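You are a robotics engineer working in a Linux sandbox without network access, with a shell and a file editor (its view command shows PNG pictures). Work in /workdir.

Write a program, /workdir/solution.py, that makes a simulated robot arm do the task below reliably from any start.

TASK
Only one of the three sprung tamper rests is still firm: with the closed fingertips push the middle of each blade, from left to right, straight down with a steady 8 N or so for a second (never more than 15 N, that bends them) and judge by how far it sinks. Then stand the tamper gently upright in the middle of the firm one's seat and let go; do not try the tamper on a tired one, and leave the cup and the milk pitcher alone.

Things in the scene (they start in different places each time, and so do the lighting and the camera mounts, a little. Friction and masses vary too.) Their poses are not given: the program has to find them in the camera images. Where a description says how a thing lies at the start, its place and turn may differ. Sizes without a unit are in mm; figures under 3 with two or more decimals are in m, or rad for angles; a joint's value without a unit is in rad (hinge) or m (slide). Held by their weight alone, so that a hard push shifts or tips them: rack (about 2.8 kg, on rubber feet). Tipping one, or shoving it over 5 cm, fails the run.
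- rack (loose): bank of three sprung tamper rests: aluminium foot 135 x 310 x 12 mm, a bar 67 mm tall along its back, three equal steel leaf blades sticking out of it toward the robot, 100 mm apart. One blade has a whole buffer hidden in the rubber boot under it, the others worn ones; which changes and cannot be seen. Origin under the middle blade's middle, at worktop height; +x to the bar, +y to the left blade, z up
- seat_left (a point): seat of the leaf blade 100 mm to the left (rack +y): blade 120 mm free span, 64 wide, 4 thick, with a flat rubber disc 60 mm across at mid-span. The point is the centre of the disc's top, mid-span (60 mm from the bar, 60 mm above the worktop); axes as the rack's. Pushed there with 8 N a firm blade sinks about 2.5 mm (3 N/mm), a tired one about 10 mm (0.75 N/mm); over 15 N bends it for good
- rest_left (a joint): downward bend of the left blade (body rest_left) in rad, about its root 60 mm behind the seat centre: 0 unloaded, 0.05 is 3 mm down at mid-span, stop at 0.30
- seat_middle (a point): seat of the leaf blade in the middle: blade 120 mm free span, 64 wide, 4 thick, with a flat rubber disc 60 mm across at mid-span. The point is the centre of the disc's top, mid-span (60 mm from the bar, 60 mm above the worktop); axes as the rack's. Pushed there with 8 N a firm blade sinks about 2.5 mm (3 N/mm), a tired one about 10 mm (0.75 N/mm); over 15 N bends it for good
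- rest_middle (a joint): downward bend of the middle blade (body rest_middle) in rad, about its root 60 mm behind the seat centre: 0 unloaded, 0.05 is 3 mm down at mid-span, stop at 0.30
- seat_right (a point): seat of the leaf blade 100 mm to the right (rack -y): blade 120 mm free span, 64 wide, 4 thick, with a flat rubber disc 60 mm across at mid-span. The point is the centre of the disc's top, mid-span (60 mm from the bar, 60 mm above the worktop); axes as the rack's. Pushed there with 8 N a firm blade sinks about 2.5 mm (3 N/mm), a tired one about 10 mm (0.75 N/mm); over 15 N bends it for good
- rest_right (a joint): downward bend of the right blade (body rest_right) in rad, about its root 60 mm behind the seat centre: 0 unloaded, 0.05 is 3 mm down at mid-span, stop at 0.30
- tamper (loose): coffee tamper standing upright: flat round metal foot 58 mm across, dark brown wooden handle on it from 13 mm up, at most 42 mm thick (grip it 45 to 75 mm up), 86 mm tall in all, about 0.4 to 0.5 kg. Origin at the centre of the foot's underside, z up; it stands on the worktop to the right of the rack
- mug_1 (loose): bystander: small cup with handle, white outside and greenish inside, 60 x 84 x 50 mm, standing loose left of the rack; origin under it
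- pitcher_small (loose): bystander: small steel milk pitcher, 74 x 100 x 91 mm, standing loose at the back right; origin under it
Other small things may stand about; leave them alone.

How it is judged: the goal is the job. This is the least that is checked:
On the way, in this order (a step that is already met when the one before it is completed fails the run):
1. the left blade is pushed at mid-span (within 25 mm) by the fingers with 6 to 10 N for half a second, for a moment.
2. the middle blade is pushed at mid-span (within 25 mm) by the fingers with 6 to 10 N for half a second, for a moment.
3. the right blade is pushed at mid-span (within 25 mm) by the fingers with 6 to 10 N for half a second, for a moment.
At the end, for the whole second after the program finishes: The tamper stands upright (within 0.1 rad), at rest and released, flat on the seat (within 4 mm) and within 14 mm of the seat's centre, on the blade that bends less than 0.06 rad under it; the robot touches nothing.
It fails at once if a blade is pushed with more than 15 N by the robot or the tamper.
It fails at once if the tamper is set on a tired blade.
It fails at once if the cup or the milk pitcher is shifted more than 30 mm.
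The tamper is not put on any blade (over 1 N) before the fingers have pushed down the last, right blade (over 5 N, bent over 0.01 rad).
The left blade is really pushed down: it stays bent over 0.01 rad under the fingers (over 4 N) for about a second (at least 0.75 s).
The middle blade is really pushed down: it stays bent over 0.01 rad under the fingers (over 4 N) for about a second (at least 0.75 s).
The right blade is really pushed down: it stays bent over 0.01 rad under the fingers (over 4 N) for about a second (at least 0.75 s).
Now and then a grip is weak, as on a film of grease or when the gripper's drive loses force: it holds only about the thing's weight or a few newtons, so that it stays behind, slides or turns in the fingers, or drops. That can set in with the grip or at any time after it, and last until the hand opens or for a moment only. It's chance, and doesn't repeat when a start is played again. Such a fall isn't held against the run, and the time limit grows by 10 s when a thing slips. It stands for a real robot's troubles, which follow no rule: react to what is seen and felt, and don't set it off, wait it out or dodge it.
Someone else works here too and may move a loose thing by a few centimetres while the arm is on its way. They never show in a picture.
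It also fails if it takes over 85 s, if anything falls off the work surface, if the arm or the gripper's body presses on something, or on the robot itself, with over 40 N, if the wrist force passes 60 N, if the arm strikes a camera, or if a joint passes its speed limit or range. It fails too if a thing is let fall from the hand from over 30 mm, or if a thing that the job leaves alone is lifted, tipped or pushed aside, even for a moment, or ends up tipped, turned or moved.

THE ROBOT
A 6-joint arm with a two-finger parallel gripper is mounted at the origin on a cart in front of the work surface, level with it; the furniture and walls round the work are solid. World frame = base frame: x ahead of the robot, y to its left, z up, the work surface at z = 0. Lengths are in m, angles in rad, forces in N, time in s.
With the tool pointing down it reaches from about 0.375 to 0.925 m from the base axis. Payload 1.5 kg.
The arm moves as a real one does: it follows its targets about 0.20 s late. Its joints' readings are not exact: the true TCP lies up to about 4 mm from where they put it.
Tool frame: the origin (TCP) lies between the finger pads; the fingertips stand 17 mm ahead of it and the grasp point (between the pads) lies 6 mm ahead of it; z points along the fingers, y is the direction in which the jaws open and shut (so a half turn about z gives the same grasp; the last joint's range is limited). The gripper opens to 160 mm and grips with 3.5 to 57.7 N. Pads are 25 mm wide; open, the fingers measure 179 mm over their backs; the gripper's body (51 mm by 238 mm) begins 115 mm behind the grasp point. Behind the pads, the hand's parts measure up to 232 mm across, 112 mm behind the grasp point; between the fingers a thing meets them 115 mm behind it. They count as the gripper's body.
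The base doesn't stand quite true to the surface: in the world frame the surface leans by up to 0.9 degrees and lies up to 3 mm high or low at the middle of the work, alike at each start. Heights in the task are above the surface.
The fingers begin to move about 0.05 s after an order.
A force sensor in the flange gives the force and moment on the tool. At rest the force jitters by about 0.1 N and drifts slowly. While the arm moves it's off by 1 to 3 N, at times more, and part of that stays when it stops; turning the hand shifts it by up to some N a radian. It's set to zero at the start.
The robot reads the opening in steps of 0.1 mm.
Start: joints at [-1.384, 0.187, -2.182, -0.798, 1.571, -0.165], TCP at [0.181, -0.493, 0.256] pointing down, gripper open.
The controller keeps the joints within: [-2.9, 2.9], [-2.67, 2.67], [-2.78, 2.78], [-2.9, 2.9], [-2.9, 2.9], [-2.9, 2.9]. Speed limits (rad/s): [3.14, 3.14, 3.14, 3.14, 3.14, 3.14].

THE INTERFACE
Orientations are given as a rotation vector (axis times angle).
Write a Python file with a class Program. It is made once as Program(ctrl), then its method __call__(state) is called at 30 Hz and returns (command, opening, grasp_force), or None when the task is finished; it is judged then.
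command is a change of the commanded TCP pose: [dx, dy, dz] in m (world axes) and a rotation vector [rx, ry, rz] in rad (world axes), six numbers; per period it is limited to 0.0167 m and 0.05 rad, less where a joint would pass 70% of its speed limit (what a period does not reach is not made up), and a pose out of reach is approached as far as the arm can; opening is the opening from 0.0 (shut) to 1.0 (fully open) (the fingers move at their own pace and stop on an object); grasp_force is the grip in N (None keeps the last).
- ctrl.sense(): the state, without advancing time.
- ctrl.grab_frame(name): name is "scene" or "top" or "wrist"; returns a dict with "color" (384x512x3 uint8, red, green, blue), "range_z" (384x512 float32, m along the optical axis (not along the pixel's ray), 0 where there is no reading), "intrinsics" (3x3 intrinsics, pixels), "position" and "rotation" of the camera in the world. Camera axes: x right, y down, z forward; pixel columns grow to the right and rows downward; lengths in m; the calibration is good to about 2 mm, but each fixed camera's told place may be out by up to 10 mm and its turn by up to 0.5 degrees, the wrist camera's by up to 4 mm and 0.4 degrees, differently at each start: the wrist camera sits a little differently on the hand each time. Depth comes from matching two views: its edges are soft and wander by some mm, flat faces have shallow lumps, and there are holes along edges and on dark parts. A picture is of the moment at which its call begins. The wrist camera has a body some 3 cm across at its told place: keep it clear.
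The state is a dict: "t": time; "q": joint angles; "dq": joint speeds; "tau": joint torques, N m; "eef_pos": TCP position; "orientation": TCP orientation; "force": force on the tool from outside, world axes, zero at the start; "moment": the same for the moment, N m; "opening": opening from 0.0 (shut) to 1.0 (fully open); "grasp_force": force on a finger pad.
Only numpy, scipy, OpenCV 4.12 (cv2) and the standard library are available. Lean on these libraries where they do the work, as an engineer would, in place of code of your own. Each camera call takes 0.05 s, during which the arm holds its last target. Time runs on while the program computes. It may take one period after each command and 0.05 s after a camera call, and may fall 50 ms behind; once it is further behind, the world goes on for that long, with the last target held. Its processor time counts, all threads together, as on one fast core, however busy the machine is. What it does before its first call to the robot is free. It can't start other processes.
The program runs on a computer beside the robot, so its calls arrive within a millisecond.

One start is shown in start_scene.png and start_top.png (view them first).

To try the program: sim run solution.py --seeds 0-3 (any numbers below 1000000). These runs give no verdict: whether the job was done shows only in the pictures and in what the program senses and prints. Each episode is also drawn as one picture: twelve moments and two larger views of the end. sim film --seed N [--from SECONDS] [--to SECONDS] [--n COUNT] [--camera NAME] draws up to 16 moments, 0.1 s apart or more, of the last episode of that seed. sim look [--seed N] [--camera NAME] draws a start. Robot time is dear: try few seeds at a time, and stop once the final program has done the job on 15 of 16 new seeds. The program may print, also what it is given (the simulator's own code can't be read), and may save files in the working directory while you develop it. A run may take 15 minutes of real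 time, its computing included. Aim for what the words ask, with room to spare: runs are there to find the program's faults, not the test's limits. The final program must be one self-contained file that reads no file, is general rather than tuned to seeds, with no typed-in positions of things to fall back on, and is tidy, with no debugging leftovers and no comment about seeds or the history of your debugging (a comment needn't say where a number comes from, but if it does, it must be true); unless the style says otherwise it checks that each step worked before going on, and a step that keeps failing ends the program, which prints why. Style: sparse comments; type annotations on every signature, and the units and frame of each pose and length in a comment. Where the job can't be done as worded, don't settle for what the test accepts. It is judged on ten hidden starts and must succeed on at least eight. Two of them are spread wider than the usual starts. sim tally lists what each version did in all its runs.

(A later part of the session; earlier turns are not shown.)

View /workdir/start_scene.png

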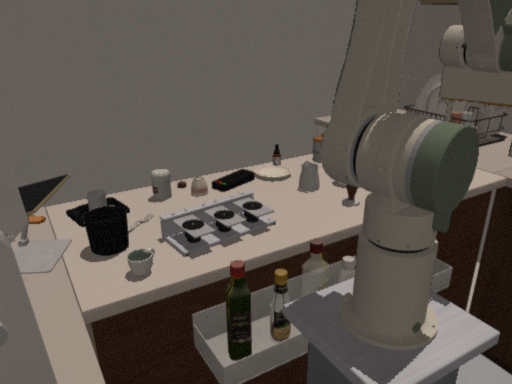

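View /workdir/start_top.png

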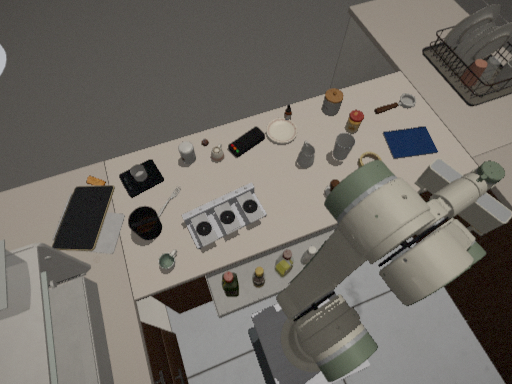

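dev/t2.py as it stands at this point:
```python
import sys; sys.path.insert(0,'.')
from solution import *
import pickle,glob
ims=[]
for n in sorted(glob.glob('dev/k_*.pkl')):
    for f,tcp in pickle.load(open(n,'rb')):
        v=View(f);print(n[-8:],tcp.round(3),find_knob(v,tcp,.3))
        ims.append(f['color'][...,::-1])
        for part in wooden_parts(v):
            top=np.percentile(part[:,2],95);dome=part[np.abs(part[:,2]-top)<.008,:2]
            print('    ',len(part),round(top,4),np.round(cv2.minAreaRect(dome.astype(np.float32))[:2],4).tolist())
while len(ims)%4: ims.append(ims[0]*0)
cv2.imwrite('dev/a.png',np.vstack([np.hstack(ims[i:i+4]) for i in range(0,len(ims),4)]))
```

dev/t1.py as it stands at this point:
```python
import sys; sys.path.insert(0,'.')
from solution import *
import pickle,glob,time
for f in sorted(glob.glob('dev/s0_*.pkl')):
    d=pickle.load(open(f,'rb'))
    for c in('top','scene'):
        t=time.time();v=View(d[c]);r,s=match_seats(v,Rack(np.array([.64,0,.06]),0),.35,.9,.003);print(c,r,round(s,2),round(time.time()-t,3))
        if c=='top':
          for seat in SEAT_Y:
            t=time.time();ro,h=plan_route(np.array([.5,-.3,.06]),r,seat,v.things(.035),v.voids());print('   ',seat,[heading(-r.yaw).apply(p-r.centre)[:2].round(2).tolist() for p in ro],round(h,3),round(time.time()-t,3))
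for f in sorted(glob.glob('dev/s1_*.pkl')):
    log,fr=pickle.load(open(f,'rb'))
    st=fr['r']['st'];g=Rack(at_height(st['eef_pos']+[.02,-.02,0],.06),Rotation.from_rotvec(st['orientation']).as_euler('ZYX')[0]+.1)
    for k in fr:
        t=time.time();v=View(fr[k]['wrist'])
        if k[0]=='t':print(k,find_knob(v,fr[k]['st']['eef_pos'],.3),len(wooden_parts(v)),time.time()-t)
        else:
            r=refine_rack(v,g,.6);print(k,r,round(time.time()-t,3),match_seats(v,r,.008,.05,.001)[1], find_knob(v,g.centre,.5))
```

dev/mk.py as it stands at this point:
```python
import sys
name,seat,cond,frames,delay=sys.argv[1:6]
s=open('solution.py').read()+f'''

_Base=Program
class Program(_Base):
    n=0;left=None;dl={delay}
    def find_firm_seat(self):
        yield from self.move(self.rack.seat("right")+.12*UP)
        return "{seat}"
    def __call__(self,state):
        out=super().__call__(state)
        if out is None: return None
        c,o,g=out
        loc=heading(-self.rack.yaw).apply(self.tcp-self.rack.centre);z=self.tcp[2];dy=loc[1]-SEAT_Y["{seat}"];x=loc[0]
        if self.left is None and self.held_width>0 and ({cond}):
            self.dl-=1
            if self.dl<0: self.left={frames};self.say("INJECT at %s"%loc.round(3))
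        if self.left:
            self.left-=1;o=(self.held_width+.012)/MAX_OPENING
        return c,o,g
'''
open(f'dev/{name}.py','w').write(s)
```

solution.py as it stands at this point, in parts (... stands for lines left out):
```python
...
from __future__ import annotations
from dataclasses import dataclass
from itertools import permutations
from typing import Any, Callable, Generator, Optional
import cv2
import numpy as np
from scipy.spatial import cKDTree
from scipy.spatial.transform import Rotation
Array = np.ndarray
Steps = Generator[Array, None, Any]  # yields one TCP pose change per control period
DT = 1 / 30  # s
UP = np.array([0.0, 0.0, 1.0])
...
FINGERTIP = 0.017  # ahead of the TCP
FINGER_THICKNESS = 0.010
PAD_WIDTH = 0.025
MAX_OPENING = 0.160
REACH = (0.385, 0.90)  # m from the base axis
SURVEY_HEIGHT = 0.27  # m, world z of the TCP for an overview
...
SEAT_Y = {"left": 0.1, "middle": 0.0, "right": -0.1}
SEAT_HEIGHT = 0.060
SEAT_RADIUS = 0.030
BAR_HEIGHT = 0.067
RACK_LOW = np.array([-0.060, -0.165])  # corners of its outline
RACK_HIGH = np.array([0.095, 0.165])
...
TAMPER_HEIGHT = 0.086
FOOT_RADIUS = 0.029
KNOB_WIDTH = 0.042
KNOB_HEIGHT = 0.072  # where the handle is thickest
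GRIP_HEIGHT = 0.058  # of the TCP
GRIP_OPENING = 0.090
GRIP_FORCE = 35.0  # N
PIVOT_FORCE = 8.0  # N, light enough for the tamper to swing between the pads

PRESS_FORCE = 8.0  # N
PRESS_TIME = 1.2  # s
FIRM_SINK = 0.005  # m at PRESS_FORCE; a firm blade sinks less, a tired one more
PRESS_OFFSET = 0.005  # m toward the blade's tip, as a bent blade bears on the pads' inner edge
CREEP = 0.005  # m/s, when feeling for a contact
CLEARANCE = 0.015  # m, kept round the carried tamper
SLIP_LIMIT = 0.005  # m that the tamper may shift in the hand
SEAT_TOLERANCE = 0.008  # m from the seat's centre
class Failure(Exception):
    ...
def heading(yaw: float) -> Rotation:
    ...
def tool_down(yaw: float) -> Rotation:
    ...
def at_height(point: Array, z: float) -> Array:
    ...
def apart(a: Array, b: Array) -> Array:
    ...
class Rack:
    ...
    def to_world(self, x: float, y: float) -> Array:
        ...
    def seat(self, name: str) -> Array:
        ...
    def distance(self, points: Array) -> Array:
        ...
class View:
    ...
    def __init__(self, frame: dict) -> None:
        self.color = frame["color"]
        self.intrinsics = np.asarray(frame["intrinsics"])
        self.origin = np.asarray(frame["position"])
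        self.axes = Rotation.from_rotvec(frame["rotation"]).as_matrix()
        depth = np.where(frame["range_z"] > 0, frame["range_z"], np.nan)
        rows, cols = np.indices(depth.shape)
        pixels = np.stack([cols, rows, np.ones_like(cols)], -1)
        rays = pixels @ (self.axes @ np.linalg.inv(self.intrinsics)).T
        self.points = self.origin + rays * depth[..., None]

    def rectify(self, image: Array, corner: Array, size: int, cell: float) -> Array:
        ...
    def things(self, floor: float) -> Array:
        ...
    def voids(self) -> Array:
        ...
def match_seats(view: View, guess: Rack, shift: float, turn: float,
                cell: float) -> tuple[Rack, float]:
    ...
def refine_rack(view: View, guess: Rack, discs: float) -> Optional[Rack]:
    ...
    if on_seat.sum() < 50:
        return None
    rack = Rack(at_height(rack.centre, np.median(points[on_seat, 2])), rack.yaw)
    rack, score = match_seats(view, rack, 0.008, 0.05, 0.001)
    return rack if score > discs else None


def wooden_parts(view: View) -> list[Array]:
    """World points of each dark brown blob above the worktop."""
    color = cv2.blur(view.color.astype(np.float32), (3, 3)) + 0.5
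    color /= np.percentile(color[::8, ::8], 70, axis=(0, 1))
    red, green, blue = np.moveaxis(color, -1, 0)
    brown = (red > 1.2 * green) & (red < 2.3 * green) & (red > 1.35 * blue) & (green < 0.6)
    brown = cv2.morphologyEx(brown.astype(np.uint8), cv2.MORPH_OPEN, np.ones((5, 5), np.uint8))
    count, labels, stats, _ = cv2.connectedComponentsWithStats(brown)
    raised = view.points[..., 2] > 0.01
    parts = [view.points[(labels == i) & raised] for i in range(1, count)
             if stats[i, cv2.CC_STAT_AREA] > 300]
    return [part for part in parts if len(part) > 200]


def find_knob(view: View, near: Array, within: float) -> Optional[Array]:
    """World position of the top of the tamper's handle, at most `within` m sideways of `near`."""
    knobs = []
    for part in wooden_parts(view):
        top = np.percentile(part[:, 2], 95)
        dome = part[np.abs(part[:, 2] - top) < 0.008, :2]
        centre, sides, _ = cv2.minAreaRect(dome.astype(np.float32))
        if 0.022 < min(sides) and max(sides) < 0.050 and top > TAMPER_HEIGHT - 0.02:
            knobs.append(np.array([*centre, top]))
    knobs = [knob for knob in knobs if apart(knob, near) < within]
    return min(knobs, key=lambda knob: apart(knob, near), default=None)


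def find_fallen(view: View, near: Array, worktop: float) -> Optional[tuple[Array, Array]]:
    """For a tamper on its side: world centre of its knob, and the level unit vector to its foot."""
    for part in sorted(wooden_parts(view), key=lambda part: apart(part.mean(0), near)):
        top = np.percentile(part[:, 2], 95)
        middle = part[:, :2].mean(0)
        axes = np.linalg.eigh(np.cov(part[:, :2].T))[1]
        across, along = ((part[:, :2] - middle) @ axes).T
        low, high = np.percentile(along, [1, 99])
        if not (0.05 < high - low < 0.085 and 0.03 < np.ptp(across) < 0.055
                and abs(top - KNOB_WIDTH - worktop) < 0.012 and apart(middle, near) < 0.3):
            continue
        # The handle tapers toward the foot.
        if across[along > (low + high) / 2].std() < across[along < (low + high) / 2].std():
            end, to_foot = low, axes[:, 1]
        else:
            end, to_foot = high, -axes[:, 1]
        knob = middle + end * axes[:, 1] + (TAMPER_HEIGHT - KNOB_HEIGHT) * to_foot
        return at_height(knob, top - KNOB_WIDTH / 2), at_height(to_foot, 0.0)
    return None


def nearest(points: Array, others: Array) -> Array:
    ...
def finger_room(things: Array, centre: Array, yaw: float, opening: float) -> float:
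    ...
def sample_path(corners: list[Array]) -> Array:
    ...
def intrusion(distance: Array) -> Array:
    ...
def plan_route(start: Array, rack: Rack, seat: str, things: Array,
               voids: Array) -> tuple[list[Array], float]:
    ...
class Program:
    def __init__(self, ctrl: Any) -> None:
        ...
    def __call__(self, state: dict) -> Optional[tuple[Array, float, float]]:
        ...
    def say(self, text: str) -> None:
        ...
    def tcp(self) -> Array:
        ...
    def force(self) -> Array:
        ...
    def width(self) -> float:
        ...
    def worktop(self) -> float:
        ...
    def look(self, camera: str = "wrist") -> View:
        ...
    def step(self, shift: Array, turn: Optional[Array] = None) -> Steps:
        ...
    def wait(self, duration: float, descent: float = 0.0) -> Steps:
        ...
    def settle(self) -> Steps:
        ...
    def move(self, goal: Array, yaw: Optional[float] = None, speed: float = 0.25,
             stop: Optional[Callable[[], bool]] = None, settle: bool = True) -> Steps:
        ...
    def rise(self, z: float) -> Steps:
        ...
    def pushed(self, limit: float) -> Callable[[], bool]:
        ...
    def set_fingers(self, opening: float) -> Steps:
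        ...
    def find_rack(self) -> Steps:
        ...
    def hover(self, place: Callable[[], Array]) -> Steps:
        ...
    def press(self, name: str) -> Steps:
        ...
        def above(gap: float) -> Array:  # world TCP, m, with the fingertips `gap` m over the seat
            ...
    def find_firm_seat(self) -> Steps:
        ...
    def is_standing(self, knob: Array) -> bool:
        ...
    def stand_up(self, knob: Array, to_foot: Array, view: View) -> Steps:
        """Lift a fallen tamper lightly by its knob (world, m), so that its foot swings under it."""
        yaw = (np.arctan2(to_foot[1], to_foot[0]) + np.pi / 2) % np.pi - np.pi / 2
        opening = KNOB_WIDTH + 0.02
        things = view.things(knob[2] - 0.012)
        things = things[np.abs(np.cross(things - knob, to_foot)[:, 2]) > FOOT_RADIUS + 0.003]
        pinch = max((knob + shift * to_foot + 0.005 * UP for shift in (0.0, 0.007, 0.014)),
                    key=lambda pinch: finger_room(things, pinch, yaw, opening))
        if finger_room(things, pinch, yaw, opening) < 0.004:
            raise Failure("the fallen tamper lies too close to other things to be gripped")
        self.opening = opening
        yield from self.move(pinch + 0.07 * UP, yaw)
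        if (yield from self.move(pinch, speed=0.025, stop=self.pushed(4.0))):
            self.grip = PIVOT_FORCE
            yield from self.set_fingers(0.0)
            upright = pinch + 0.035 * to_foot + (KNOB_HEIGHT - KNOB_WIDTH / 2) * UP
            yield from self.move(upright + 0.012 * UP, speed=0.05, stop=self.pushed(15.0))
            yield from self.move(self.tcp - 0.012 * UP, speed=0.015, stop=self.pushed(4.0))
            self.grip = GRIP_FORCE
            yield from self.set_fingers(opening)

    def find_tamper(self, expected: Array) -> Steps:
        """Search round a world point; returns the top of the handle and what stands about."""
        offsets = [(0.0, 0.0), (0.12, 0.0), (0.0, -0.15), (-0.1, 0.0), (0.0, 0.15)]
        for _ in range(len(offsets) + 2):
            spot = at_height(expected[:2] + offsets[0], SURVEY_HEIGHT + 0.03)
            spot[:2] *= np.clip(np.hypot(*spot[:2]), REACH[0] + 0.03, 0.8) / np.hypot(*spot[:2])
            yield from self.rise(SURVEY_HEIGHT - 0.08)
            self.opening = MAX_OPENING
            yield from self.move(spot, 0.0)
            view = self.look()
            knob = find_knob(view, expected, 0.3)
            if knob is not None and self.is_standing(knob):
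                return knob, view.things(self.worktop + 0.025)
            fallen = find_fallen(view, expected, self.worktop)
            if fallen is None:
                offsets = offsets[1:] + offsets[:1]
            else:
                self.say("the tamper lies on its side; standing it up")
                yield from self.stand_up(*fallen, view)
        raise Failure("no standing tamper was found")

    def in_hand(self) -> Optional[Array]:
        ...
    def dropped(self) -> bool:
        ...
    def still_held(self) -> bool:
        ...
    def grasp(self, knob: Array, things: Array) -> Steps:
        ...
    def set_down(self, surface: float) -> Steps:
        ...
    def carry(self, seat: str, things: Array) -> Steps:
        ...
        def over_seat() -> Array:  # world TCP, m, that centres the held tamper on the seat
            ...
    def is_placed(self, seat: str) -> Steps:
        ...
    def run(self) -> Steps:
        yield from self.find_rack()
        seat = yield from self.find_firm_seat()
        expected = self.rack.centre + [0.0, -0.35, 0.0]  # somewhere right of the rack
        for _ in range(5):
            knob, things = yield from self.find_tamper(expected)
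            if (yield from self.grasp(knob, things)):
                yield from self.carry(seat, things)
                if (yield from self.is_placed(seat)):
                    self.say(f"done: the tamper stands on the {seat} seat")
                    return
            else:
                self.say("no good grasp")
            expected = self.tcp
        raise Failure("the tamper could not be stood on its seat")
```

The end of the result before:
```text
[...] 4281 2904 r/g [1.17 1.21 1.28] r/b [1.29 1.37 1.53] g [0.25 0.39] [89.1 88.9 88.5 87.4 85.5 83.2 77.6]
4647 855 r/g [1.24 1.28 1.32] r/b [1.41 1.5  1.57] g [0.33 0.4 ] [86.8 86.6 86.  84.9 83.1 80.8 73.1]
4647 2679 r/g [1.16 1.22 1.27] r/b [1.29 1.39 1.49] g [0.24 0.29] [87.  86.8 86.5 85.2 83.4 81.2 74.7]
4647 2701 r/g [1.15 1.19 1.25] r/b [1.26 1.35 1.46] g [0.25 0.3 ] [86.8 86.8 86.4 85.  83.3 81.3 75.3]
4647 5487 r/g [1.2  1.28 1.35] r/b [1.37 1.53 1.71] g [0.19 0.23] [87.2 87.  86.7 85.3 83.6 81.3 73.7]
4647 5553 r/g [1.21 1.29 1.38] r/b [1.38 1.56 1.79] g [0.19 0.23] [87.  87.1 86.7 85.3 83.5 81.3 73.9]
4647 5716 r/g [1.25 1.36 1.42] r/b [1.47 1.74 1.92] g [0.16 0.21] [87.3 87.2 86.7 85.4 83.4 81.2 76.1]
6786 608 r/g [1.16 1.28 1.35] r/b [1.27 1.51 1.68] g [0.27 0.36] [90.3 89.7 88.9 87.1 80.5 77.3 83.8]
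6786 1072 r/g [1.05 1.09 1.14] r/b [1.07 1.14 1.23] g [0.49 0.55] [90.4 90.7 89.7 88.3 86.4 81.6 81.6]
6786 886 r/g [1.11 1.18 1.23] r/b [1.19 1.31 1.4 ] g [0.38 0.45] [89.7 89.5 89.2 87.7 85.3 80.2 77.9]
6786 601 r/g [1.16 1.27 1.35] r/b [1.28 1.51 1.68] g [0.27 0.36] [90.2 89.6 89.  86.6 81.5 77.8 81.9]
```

```bash
cd /workdir; python3 - <<'E'
s=open('solution.py').read()
def rep(a,b):
    global s
    assert s.count(a)==1,a
    s=s.replace(a,b)
def between(a,b,new):
    global s
    i=s.index(a);j=s.index(b,i);s=s[:i]+new+s[j:]
rep('''        depth = np.where(frame["range_z"] > 0, frame["range_z"], np.nan)
        rows, cols = np.indices(depth.shape)
''','''        self.depth = np.where(frame["range_z"] > 0, frame["range_z"], np.nan)  # m, camera z
        rows, cols = np.indices(self.depth.shape)
''')
rep("rays * depth[..., None]","rays * self.depth[..., None]")
between("def wooden_parts","def find_fallen",'''def wooden_parts(view: View) -> list[Array]:
    """World points of each smooth, raised patch of surface that is dark and brownish."""
    known = np.isfinite(view.depth)
    depth = np.nan_to_num(view.depth)
    cover = cv2.blur(known.astype(np.float32), (11, 11))
    depth = np.where(known, depth, cv2.blur(depth, (11, 11)) / np.maximum(cover, 1e-3))
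    depth = cv2.medianBlur(depth, 3)
    step = cv2.morphologyEx(depth, cv2.MORPH_GRADIENT, np.ones((3, 3), np.uint8))
    smooth = (step < 5 * depth / view.intrinsics[0, 0]) & ~(view.points[..., 2] < 0.012)
    smooth = cv2.morphologyEx(smooth.astype(np.uint8), cv2.MORPH_OPEN, np.ones((3, 3), np.uint8))
    count, labels, stats, _ = cv2.connectedComponentsWithStats(smooth, connectivity=4)
    white = np.percentile(view.color[::8, ::8], 70, axis=(0, 1))
    parts = []
    for label in range(1, count):
        if not 250 < stats[label, cv2.CC_STAT_AREA] < 20000:
            continue
        patch = (labels == label) & known
        if patch.sum() < 150:
            continue
        # Glare can wash the wood out to nearly grey, so colour is only a loose filter.
        red, green, _ = view.color[patch].mean(0) / white
        if 1.03 * green < red < 2.5 * green and green < 0.75:
            parts.append(view.points[patch])
    return parts


def find_knob(view: View, near: Array, within: float) -> Optional[Array]:
    """World position of the handle's domed top, at most `within` m sideways of `near`."""
    knobs = []
    for part in wooden_parts(view):
        top = np.percentile(part[:, 2], 95)
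        dome = part[np.abs(part[:, 2] - top) < 0.006]
        centre, sides, _ = cv2.minAreaRect(dome[:, :2].astype(np.float32))
        knob = np.array([*centre, top])
        rim = dome[apart(dome, knob) > 0.012, 2]
        if (0.022 < min(sides) and max(sides) < KNOB_WIDTH and top > TAMPER_HEIGHT - 0.02
                and len(rim) > 10 and top - np.median(rim) > 0.002 and apart(knob, near) < within):
            knobs.append(knob)
    return min(knobs, key=lambda knob: apart(knob, near), default=None)


''')
rep("0.03 < np.ptp(across) < 0.055","0.026 < np.ptp(across) < 0.05")
rep("[(0.0, 0.0), (0.12, 0.0), (0.0, -0.15), (-0.1, 0.0), (0.0, 0.15)]","[(-0.04, 0.0), (-0.1, 0.1), (-0.1, -0.12), (0.1, -0.08), (0.1, 0.1)]")
open('solution.py','w').write(s)
E
sed -i 's/<\.008/<.006/' dev/t2.py; python3 dev/t2.py; python3 dev/t1.py | tail -20 | grep -E '^t|array.*\[ '
```

```text
4281.pkl [ 0.535 -0.338  0.3  ] [ 0.50194556 -0.32571176  0.08936143]
     888 0.0894 [[0.5019, -0.3257], [0.03, 0.0321]]
     434 0.0452 [[0.3018, -0.2979], [0.0248, 0.0206]]
4281.pkl [ 0.654 -0.341  0.3  ] [ 0.50324583 -0.32533482  0.08916154]
     420 0.0997 [[0.744, -0.5488], [0.039, 0.0085]]
     380 0.0794 [[0.7448, -0.5479], [0.0297, 0.0047]]
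     805 0.0892 [[0.5032, -0.3253], [0.0308, 0.0299]]
4281.pkl [ 0.536 -0.489  0.3  ] [ 0.50356162 -0.32739809  0.0892752 ]
     906 0.0893 [[0.5036, -0.3274], [0.032, 0.0276]]
     533 0.0446 [[0.3021, -0.2996], [0.0292, 0.021]]
4281.pkl [ 0.434 -0.341  0.3  ] [ 0.500027   -0.32503077  0.08902944]
     1024 0.089 [[0.5, -0.325], [0.0322, 0.0316]]
     498 0.0451 [[0.2983, -0.2967], [0.0263, 0.0288]]
4281.pkl [ 0.502 -0.325  0.136] [ 0.50136495 -0.32458681  0.08941762]
     2654 0.0894 [[0.5014, -0.3246], [0.0317, 0.0337]]
4647.pkl [ 0.598 -0.425  0.3  ] [ 0.55035514 -0.38982052  0.08723614]
     2617 0.097 [[0.733, -0.5789], [0.0367, 0.0602]]
     880 0.0872 [[0.5504, -0.3898], [0.0306, 0.0311]]
4647.pkl [ 0.549 -0.391  0.133] [ 0.5497148  -0.40683424  0.08730906]
     2638 0.0873 [[0.5497, -0.4068], [0.0323, 0.0328]]
4647.pkl [ 0.545 -0.41   0.132] [ 0.54981405 -0.40736613  0.0871842 ]
     2714 0.0872 [[0.5498, -0.4074], [0.0339, 0.0315]]
4647.pkl [ 0.544 -0.412  0.06 ] [ 0.55046064 -0.40706459  0.08746224]
     2982 0.026 [[0.5467, -0.5235], [0.0265, 0.0814]]
     5293 0.0875 [[0.5505, -0.4071], [0.0336, 0.0329]]
4647.pkl [ 0.548 -0.408  0.059] [ 0.55040342 -0.40681553  0.08751273]
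     2568 0.026 [[0.5467, -0.5209], [0.0214, 0.0753]]
     5471 0.0875 [[0.5504, -0.4068], [0.0337, 0.0339]]
4647.pkl [ 0.549 -0.407  0.059] [ 0.54936677 -0.40902925  0.08758573]
     2632 0.026 [[0.5463, -0.5204], [0.0206, 0.0736]]
     5506 0.0876 [[0.5494, -0.409], [0.0335, 0.0331]]
6786.pkl [ 0.551 -0.382  0.3  ] None
     578 0.0911 [[0.4232, -0.2209], [0.0196, 0.0294]]
6786.pkl [ 0.67  -0.385  0.3  ] None
     3456 0.098 [[0.7475, -0.5729], [0.0597, 0.0553]]
6786.pkl [ 0.552 -0.533  0.3  ] None
6786.pkl [ 0.45  -0.385  0.3  ] [ 0.42710733 -0.2153203   0.09130786]
     1007 0.0913 [[0.4271, -0.2153], [0.0326, 0.0288]]
     481 0.0455 [[0.2999, -0.2969], [0.025, 0.0294]]
6786.pkl [ 0.55  -0.234  0.3  ] [ 0.42731512 -0.21420863  0.09037181]
     878 0.0904 [[0.4273, -0.2142], [0.0285, 0.0308]]
6786.pkl [ 0.551 -0.382  0.3  ] None
     543 0.0911 [[0.4225, -0.2205], [0.0191, 0.0293]]
6786.pkl [ 0.67  -0.385  0.3  ] None
     3442 0.0981 [[0.7479, -0.572], [0.0581, 0.054]]
t [ 0.43353099 -0.24326837  0.09221144] 1 0.018233299255371094
t2 None 2 0.015258312225341797
t [ 0.53250599 -0.34166592  0.08860709] 2 0.014600753784179688
t2 [ 0.53365332 -0.34235263  0.08885882] 2 0.01430201530456543
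```

```bash
cd /workdir; sim run solution.py --seeds 103,104,106 | grep -v drawn; python3 dev/mk.py f_a middle "z>.12 and abs(dy)<.02 and 0<x<.122" 8 0; sim run dev/f_a.py --seeds 5
```

```text
seed 103: ran (50.22 s)
  peaks (forces smoothed over 0.04 s; joint_speed as a share of its limit): {'wrist_N': 8.52, 'joint_speed': 0.23}; upsets: ['tamper was moved 18 mm at 19.3 s']
  printed:
     10.7 s  left blade sinks 2.5 mm under 7.3 N (peak 7.7 N, sideways 2.0 N)
     18.6 s  middle blade sinks 10.8 mm under 7.8 N (peak 8.1 N, sideways 1.5 N)
     26.6 s  right blade sinks 11.1 mm under 8.1 N (peak 8.4 N, sideways 1.1 N)
     47.0 s  touched down with 5.5 N
     48.9 s  tamper is 1.1 mm off centre, -1.0 mm in height
     48.9 s  done: the tamper stands on the left seat
seed 104: ran (49.47 s)
  peaks (forces smoothed over 0.04 s; joint_speed as a share of its limit): {'wrist_N': 8.94, 'joint_speed': 0.24}
  printed:
     11.8 s  left blade sinks 11.9 mm under 7.9 N (peak 8.4 N, sideways 1.1 N)
     19.4 s  middle blade sinks 2.4 mm under 7.3 N (peak 7.9 N, sideways 2.3 N)
     27.6 s  right blade sinks 12.4 mm under 7.9 N (peak 8.4 N, sideways 1.2 N)
     46.2 s  touched down with 5.6 N
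     48.1 s  tamper is 1.7 mm off centre, -1.5 mm in height
     48.1 s  done: the tamper stands on the middle seat
seed 106: ran (51.83 s)
  peaks (forces smoothed over 0.04 s; joint_speed as a share of its limit): {'wrist_N': 8.72, 'joint_speed': 0.34}
  printed:
     11.7 s  left blade sinks 10.9 mm under 7.9 N (peak 8.2 N, sideways 0.9 N)
     19.1 s  middle blade sinks 2.2 mm under 7.4 N (peak 7.9 N, sideways 2.2 N)
     27.3 s  right blade sinks 10.5 mm under 7.8 N (peak 8.2 N, sideways 1.3 N)
     48.5 s  touched down with 6.0 N
     50.5 s  tamper is 0.4 mm off centre, -1.1 mm in height
     50.5 s  done: the tamper stands on the middle seat
3 run
seed 5: ran (64.32 s)
  peaks (forces smoothed over 0.04 s; joint_speed as a share of its limit): {'wrist_N': 10.49, 'joint_speed': 0.23}
  printed:
     16.3 s  INJECT at [0.119 0.001 0.087]
     17.4 s  the tamper slipped or struck something on its way to the seat
     25.5 s  the tamper lies on its side; standing it up
     36.4 s  the tamper lies on its side; standing it up
     61.0 s  touched down with 6.0 N
     63.0 s  tamper is 0.7 mm off centre, -1.4 mm in height
     63.0 s  done: the tamper stands on the middle seat
seed 5 drawn, picture: /workdir/pics/film_51_5.png
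1 run
```

```bash
cd /workdir; sim film --seed 5 --from 22 --to 44 --n 16 --camera wrist
```

```text
picture: /workdir/pics/part_2_5.png
```

View /workdir/pics/part_2_5.png

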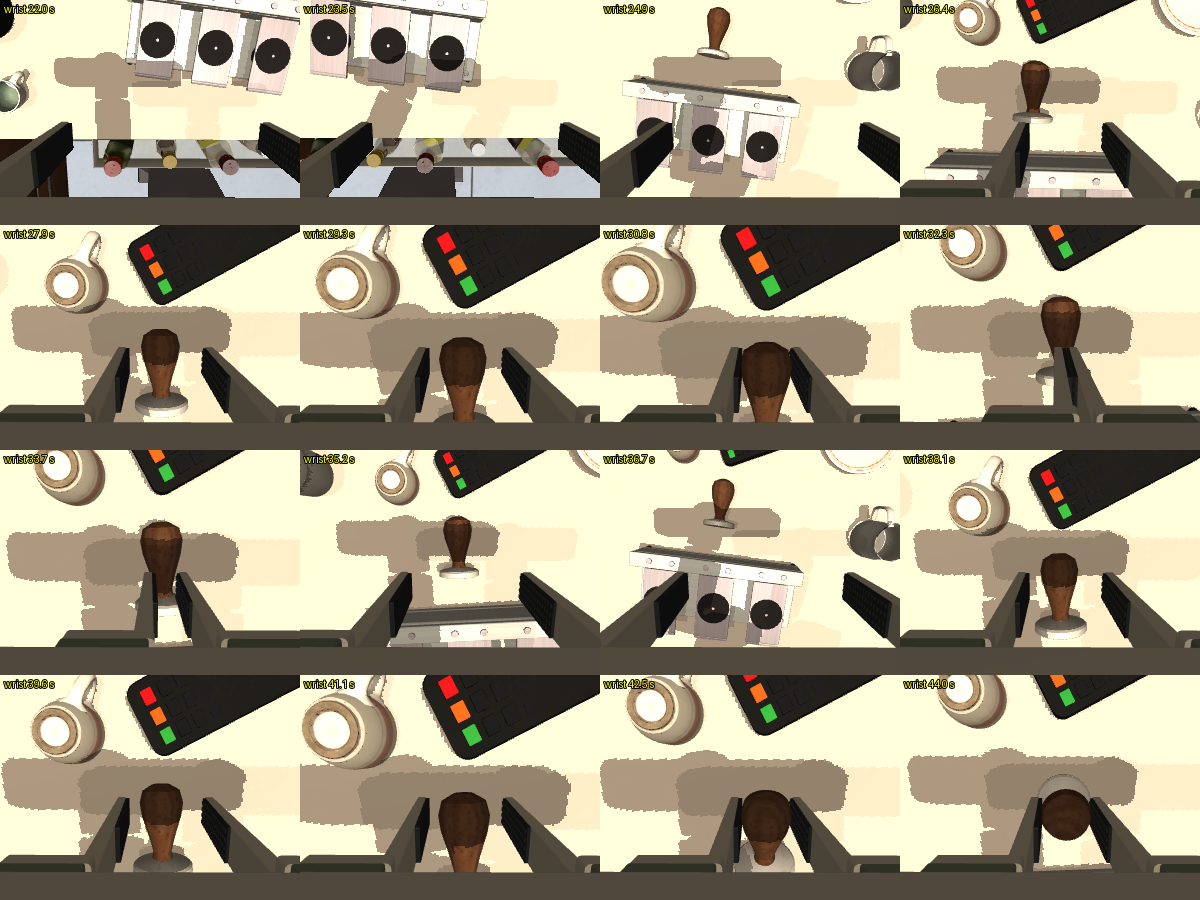

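```bash
cd /workdir; python3 - <<'E'
s=open('solution.py').read()
def rep(a,b):
    global s
    assert s.count(a)==1,a
    s=s.replace(a,b)
rep("PIVOT_FORCE = 8.0","PIVOT_FORCE = 11.0")
rep("        knob = middle + end * axes[:, 1] + (TAMPER_HEIGHT - KNOB_HEIGHT) * to_foot\n","        knob = middle + end * axes[:, 1] + 0.010 * to_foot\n")
rep("key=lambda pinch: finger_room(things, pinch, yaw, opening))","key=lambda pinch: min(finger_room(things, pinch, yaw, opening), 0.008))")
rep("[(-0.04, 0.0), (-0.1, 0.1), (-0.1, -0.12), (0.1, -0.08), (0.1, 0.1)]","[(0.0, 0.0), (-0.06, 0.1), (0.14, 0.0), (-0.06, -0.12), (0.12, -0.15)]")
rep("self.rack.centre + [0.0, -0.35, 0.0]","self.rack.centre + [-0.04, -0.35, 0.0]")
open('solution.py','w').write(s)
E
python3 dev/mk.py f_a middle "z>.12 and abs(dy)<.02 and 0<x<.122" 8 0; sim run dev/f_a.py --seeds 5; sim run solution.py --seeds 200-207 | grep -v drawn
```

```text
seed 5: ran (51.28 s)
  peaks (forces smoothed over 0.04 s; joint_speed as a share of its limit): {'wrist_N': 5.46, 'joint_speed': 0.23}
  printed:
     16.3 s  INJECT at [0.119 0.001 0.087]
     17.4 s  the tamper slipped or struck something on its way to the seat
     23.7 s  the tamper lies on its side; standing it up
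     48.0 s  touched down with 4.6 N
     49.9 s  tamper is 0.9 mm off centre, -1.5 mm in height
     49.9 s  done: the tamper stands on the middle seat
seed 5 drawn, picture: /workdir/pics/film_52_5.png
1 run
seed 200: ran (47.2 s)
  peaks (forces smoothed over 0.04 s; joint_speed as a share of its limit): {'wrist_N': 8.39, 'joint_speed': 0.29}
  printed:
     11.2 s  left blade sinks 10.8 mm under 7.9 N (peak 8.1 N, sideways 1.2 N)
     19.0 s  middle blade sinks 2.3 mm under 7.7 N (peak 8.0 N, sideways 1.0 N)
     26.8 s  right blade sinks 11.3 mm under 7.9 N (peak 8.2 N, sideways 1.3 N)
     43.9 s  touched down with 5.0 N
     45.9 s  tamper is 2.2 mm off centre, -1.3 mm in height
     45.9 s  done: the tamper stands on the middle seat
seed 201: ran (50.88 s)
  peaks (forces smoothed over 0.04 s; joint_speed as a share of its limit): {'wrist_N': 8.64, 'joint_speed': 0.24}
  printed:
     10.4 s  left blade sinks 2.4 mm under 7.3 N (peak 7.8 N, sideways 2.4 N)
     18.3 s  middle blade sinks 10.6 mm under 7.9 N (peak 8.2 N, sideways 1.4 N)
     26.1 s  right blade sinks 11.6 mm under 8.0 N (peak 8.3 N, sideways 1.3 N)
     47.5 s  touched down with 6.2 N
     49.5 s  tamper is 0.6 mm off centre, -1.9 mm in height
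     49.5 s  done: the tamper stands on the left seat
seed 202: ran (50.03 s)
  peaks (forces smoothed over 0.04 s; joint_speed as a share of its limit): {'wrist_N': 8.21, 'joint_speed': 0.45}
  printed:
     11.4 s  left blade sinks 12.4 mm under 8.0 N (peak 8.3 N, sideways 1.1 N)
     19.5 s  middle blade sinks 2.5 mm under 7.7 N (peak 8.1 N, sideways 0.7 N)
     27.1 s  right blade sinks 11.2 mm under 8.0 N (peak 8.2 N, sideways 1.4 N)
     46.7 s  touched down with 5.7 N
     48.7 s  tamper is 0.2 mm off centre, -1.1 mm in height
     48.7 s  done: the tamper stands on the middle seat
seed 203: ran (45.72 s)
  peaks (forces smoothed over 0.04 s; joint_speed as a share of its limit): {'wrist_N': 8.48, 'joint_speed': 0.3}; upsets: ['tamper was moved 23 mm at 26.8 s']
  printed:
     10.3 s  left blade sinks 10.8 mm under 7.8 N (peak 8.1 N, sideways 1.4 N)
     17.3 s  middle blade sinks 10.8 mm under 7.9 N (peak 8.2 N, sideways 1.3 N)
     23.4 s  right blade sinks 2.3 mm under 7.4 N (peak 8.1 N, sideways 2.2 N)
     42.4 s  touched down with 5.8 N
     44.4 s  tamper is 1.7 mm off centre, -1.0 mm in height
     44.4 s  done: the tamper stands on the right seat
seed 204: ran (54.73 s)
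  peaks (forces smoothed over 0.04 s; joint_speed as a share of its limit): {'wrist_N': 8.33, 'joint_speed': 0.35}
  printed:
     11.7 s  left blade sinks 2.6 mm under 7.7 N (peak 8.0 N, sideways 0.8 N)
     19.5 s  middle blade sinks 11.1 mm under 7.8 N (peak 8.1 N, sideways 1.4 N)
     27.3 s  right blade sinks 11.3 mm under 8.0 N (peak 8.2 N, sideways 1.3 N)
     51.5 s  touched down with 5.5 N
     53.4 s  tamper is 0.9 mm off centre, -1.9 mm in height
     53.4 s  done: the tamper stands on the left seat
seed 205: ran (53.75 s)
  peaks (forces smoothed over 0.04 s; joint_speed as a share of its limit): {'wrist_N': 8.65, 'joint_speed': 0.24}; upsets: ['tamper was moved 21 mm at 20.9 s']
  printed:
     12.1 s  left blade sinks 2.3 mm under 7.6 N (peak 8.0 N, sideways 1.3 N)
     20.1 s  middle blade sinks 9.2 mm under 7.8 N (peak 8.1 N, sideways 1.5 N)
     28.4 s  right blade sinks 9.4 mm under 7.9 N (peak 8.2 N, sideways 1.4 N)
     50.5 s  touched down with 5.0 N
     52.4 s  tamper is 0.7 mm off centre, -1.8 mm in height
     52.4 s  done: the tamper stands on the left seat
seed 206: ran (52.55 s)
  peaks (forces smoothed over 0.04 s; joint_speed as a share of its limit): {'wrist_N': 8.88, 'joint_speed': 0.34}; upsets: ['tamper was moved 22 mm at 19.7 s']
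  printed:
     10.2 s  left blade sinks 2.3 mm under 7.4 N (peak 7.8 N, sideways 2.4 N)
     18.2 s  middle blade sinks 10.4 mm under 7.9 N (peak 8.3 N, sideways 1.4 N)
     26.0 s  right blade sinks 10.1 mm under 7.9 N (peak 8.1 N, sideways 1.4 N)
     49.2 s  touched down with 5.5 N
     51.2 s  tamper is 1.5 mm off centre, -1.9 mm in height
     51.2 s  done: the tamper stands on the left seat
seed 207: ran (51.68 s)
  peaks (forces smoothed over 0.04 s; joint_speed as a share of its limit): {'wrist_N': 8.73, 'joint_speed': 0.23}; upsets: ['tamper was moved 16 mm at 1.9 s']
  printed:
     11.6 s  left blade sinks 2.3 mm under 7.7 N (peak 8.0 N, sideways 0.9 N)
     19.6 s  middle blade sinks 9.6 mm under 7.9 N (peak 8.1 N, sideways 1.5 N)
     27.6 s  right blade sinks 9.4 mm under 7.8 N (peak 8.2 N, sideways 1.3 N)
     48.4 s  touched down with 5.6 N
     50.3 s  tamper is 0.4 mm off centre, -1.0 mm in height
     50.3 s  done: the tamper stands on the left seat
8 run
```

```bash
cd /workdir; sim run solution.py --seeds 208-215 | grep -v drawn; python3 - <<'E'
import cv2,glob,numpy as np
ims=[]
for s in range(200,216):
    f=sorted(glob.glob(f'pics/film_*_{s}.png'))[-1];im=cv2.imread(f)[675:,:600]
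    im=cv2.resize(im,(400,300));cv2.putText(im,str(s),(330,20),0,.7,(0,0,255),2);ims.append(im)
cv2.imwrite('dev/a.png',np.vstack([np.hstack(ims[i:i+4]) for i in range(0,16,4)]))
E
```

View /workdir/dev/a.png

```text
seed 208: ran (48.75 s)
  peaks (forces smoothed over 0.04 s; joint_speed as a share of its limit): {'wrist_N': 8.96, 'joint_speed': 0.24}
  printed:
     11.9 s  left blade sinks 10.8 mm under 7.9 N (peak 8.2 N, sideways 1.4 N)
     20.3 s  middle blade sinks 10.9 mm under 7.9 N (peak 8.3 N, sideways 1.3 N)
     29.0 s  right blade sinks 2.3 mm under 7.7 N (peak 8.0 N, sideways 0.8 N)
     45.4 s  touched down with 5.7 N
     47.4 s  tamper is 1.2 mm off centre, -1.5 mm in height
     47.4 s  done: the tamper stands on the right seat
seed 209: ran (55.28 s)
  peaks (forces smoothed over 0.04 s; joint_speed as a share of its limit): {'wrist_N': 8.7, 'joint_speed': 0.25}
  printed:
     12.2 s  left blade sinks 2.5 mm under 7.7 N (peak 8.0 N, sideways 0.9 N)
     20.9 s  middle blade sinks 10.8 mm under 7.9 N (peak 8.1 N, sideways 1.2 N)
     29.1 s  right blade sinks 10.9 mm under 7.7 N (peak 8.2 N, sideways 1.7 N)
     52.0 s  touched down with 5.6 N
     53.9 s  tamper is 2.3 mm off centre, -2.4 mm in height
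     53.9 s  done: the tamper stands on the left seat
seed 210: ran (49.15 s)
  peaks (forces smoothed over 0.04 s; joint_speed as a share of its limit): {'wrist_N': 8.72, 'joint_speed': 0.27}; upsets: ['tamper was moved 23 mm at 29.4 s']
  printed:
     11.2 s  left blade sinks 12.1 mm under 7.8 N (peak 8.2 N, sideways 1.1 N)
     19.1 s  middle blade sinks 11.5 mm under 8.0 N (peak 8.3 N, sideways 1.1 N)
     26.2 s  right blade sinks 2.3 mm under 7.4 N (peak 8.0 N, sideways 2.0 N)
     45.8 s  touched down with 6.1 N
     47.8 s  tamper is 1.9 mm off centre, -1.8 mm in height
     47.8 s  done: the tamper stands on the right seat
seed 211: ran (53.57 s)
  peaks (forces smoothed over 0.04 s; joint_speed as a share of its limit): {'wrist_N': 8.66, 'joint_speed': 0.4}; upsets: ['tamper was moved 22 mm at 19.6 s']
  printed:
     10.8 s  left blade sinks 2.3 mm under 7.4 N (peak 7.9 N, sideways 2.2 N)
     19.1 s  middle blade sinks 10.2 mm under 7.9 N (peak 8.1 N, sideways 1.3 N)
     27.3 s  right blade sinks 9.9 mm under 7.9 N (peak 8.2 N, sideways 1.6 N)
     50.2 s  touched down with 5.8 N
     52.2 s  tamper is 0.4 mm off centre, -1.6 mm in height
     52.2 s  done: the tamper stands on the left seat
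seed 212: ran (47.67 s)
  peaks (forces smoothed over 0.04 s; joint_speed as a share of its limit): {'wrist_N': 8.52, 'joint_speed': 0.25}
  printed:
     11.5 s  left blade sinks 12.3 mm under 7.9 N (peak 8.2 N, sideways 1.0 N)
     18.9 s  middle blade sinks 2.4 mm under 7.4 N (peak 7.9 N, sideways 1.9 N)
     27.3 s  right blade sinks 11.9 mm under 8.0 N (peak 8.2 N, sideways 1.0 N)
     44.4 s  touched down with 5.7 N
     46.3 s  tamper is 1.0 mm off centre, -1.3 mm in height
     46.3 s  done: the tamper stands on the middle seat
seed 213: ran (46.92 s)
  peaks (forces smoothed over 0.04 s; joint_speed as a share of its limit): {'wrist_N': 8.64, 'joint_speed': 0.25}
  printed:
     11.6 s  left blade sinks 11.1 mm under 7.9 N (peak 8.2 N, sideways 1.3 N)
     19.6 s  middle blade sinks 10.6 mm under 7.8 N (peak 8.2 N, sideways 1.5 N)
     26.9 s  right blade sinks 2.2 mm under 7.4 N (peak 8.0 N, sideways 2.5 N)
     43.6 s  touched down with 5.3 N
     45.6 s  tamper is 1.6 mm off centre, -1.4 mm in height
     45.6 s  done: the tamper stands on the right seat
seed 214: ran (50.87 s)
  peaks (forces smoothed over 0.04 s; joint_speed as a share of its limit): {'wrist_N': 8.4, 'joint_speed': 0.34}; upsets: ['tamper was moved 24 mm at 29.2 s']
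  printed:
     10.4 s  left blade sinks 2.4 mm under 7.6 N (peak 8.2 N, sideways 1.9 N)
     18.2 s  middle blade sinks 10.5 mm under 7.9 N (peak 8.3 N, sideways 1.1 N)
     26.1 s  right blade sinks 9.5 mm under 7.9 N (peak 8.2 N, sideways 1.3 N)
     47.5 s  touched down with 6.0 N
     49.5 s  tamper is 1.7 mm off centre, -1.5 mm in height
     49.5 s  done: the tamper stands on the left seat
seed 215: ran (52.45 s)
  peaks (forces smoothed over 0.04 s; joint_speed as a share of its limit): {'wrist_N': 8.39, 'joint_speed': 0.3}; upsets: ['tamper was moved 25 mm at 1.2 s']
  printed:
     11.4 s  left blade sinks 11.3 mm under 7.7 N (peak 8.1 N, sideways 1.6 N)
     19.3 s  middle blade sinks 11.1 mm under 7.8 N (peak 8.0 N, sideways 1.5 N)
     27.4 s  right blade sinks 2.7 mm under 7.6 N (peak 7.9 N, sideways 0.9 N)
     49.2 s  touched down with 5.9 N
     51.1 s  tamper is 0.9 mm off centre, -2.6 mm in height
     51.1 s  done: the tamper stands on the right seat
8 run
```

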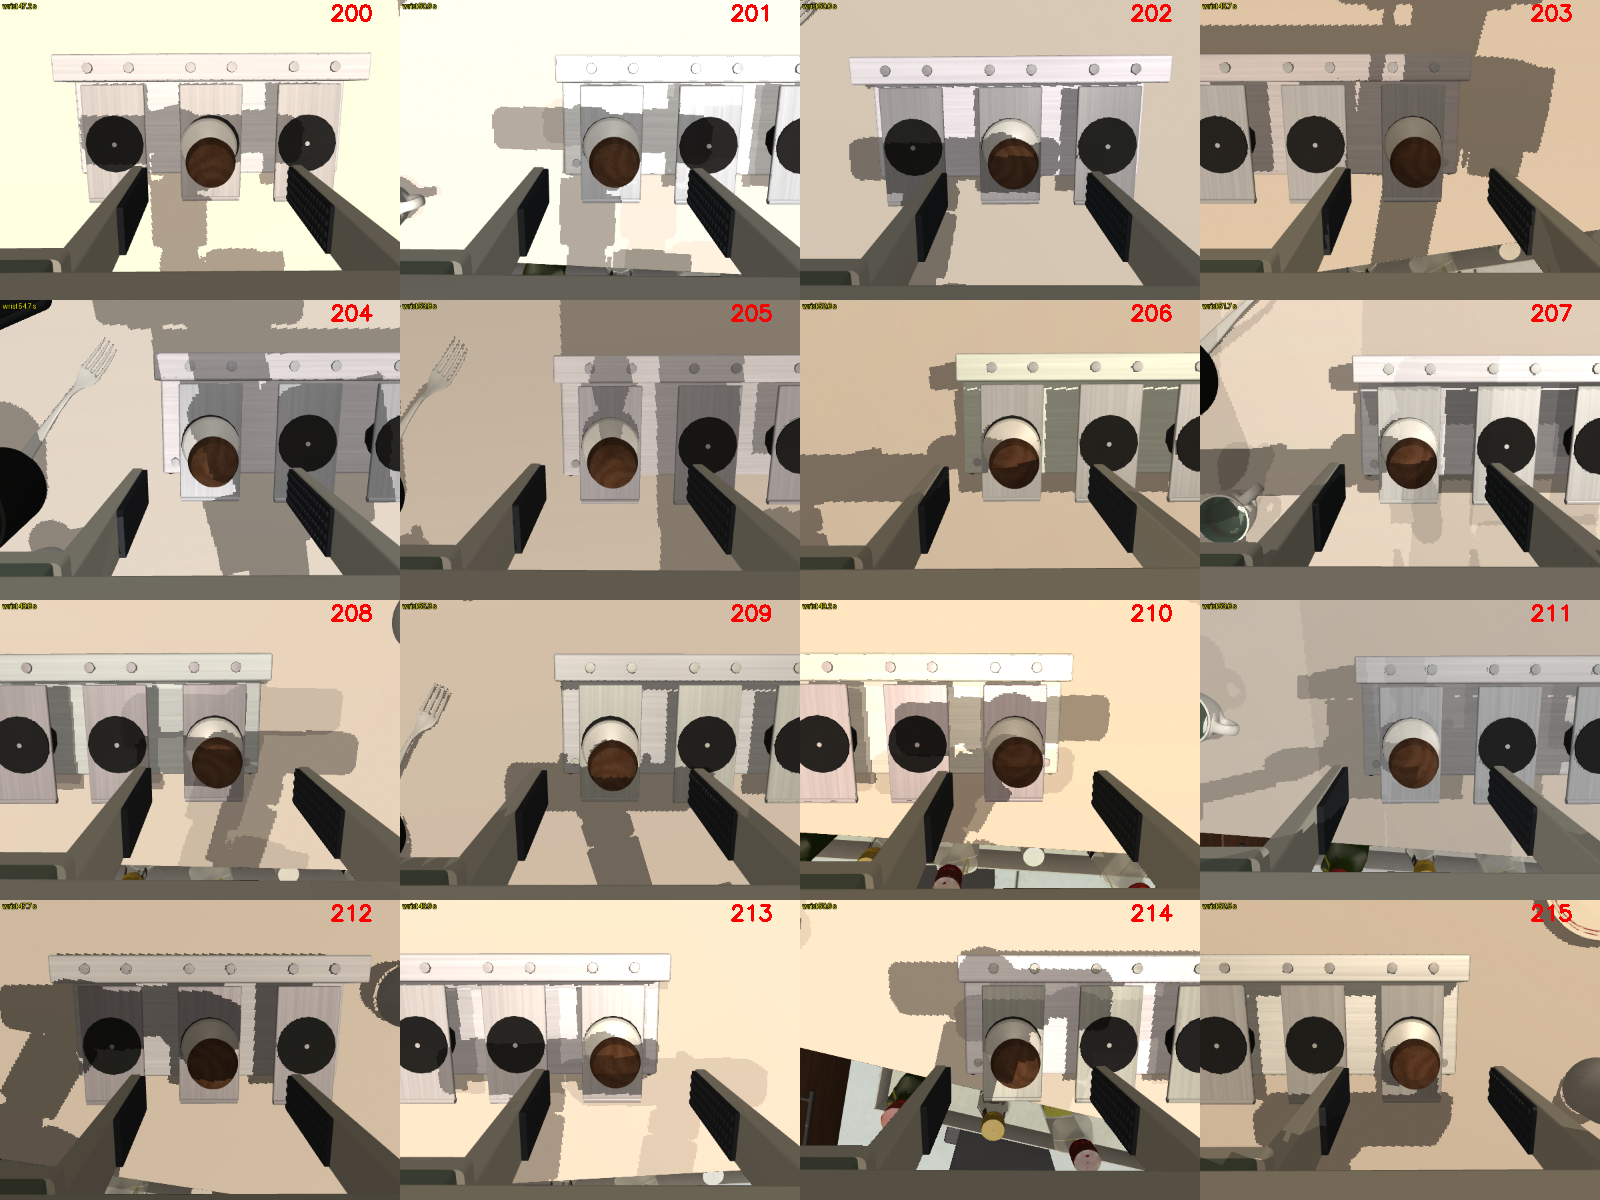

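```bash
cd /workdir; sim tally; grep -nEi 'seed|pickle|open\(|debug' solution.py; grep -c KNOB_HEIGHT solution.py; rm -f dev/*.pkl
```

```text
versions 1-12: 28 runs
version 13, dev/f_press.py: 1 runs, on seeds 5; peak wrist force 8 N, highest fall 0 mm, largest shift of a thing to be left alone 0 mm
version 14, dev/f_lane.py: 1 runs, on seeds 5; peak wrist force 6 N, highest fall 62 mm, largest shift of a thing to be left alone 1 mm
version 15, dev/f_a.py: 1 runs, on seeds 5; peak wrist force 5 N, highest fall 58 mm, largest shift of a thing to be left alone 1 mm
version 16, dev/f_b.py: 1 runs, on seeds 0; peak wrist force 6 N, highest fall 11 mm, largest shift of a thing to be left alone 2 mm
version 17, dev/f_a.py: 2 runs, on seeds 0,5; peak wrist force 62 N, highest fall 24 mm, largest shift of a thing to be left alone 1 mm
version 18, dev/f_a.py: 2 runs, on seeds 0,5; peak wrist force 6 N, highest fall 20 mm, largest shift of a thing to be left alone 1 mm
version 19, solution.py: 8 runs, on seeds 100-107; peak wrist force 9 N, highest fall 0 mm, largest shift of a thing to be left alone 1 mm
version 20, dev/f_k.py: 3 runs, on seeds 103-104,106; peak wrist force 2 N, highest fall 0 mm, largest shift of a thing to be left alone 0 mm
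version 21, solution.py: 3 runs, on seeds 103-104,106; peak wrist force 9 N, highest fall 0 mm, largest shift of a thing to be left alone 1 mm
version 22, dev/f_a.py: 1 runs, on seeds 5; peak wrist force 10 N, highest fall 22 mm, largest shift of a thing to be left alone 1 mm
version 23, dev/f_a.py: 1 runs, on seeds 5; peak wrist force 6 N, highest fall 22 mm, largest shift of a thing to be left alone 1 mm
version 24, solution.py as it stands: 16 runs, on seeds 200-215; peak wrist force 9 N, highest fall 0 mm, largest shift of a thing to be left alone 2 mm
2
```

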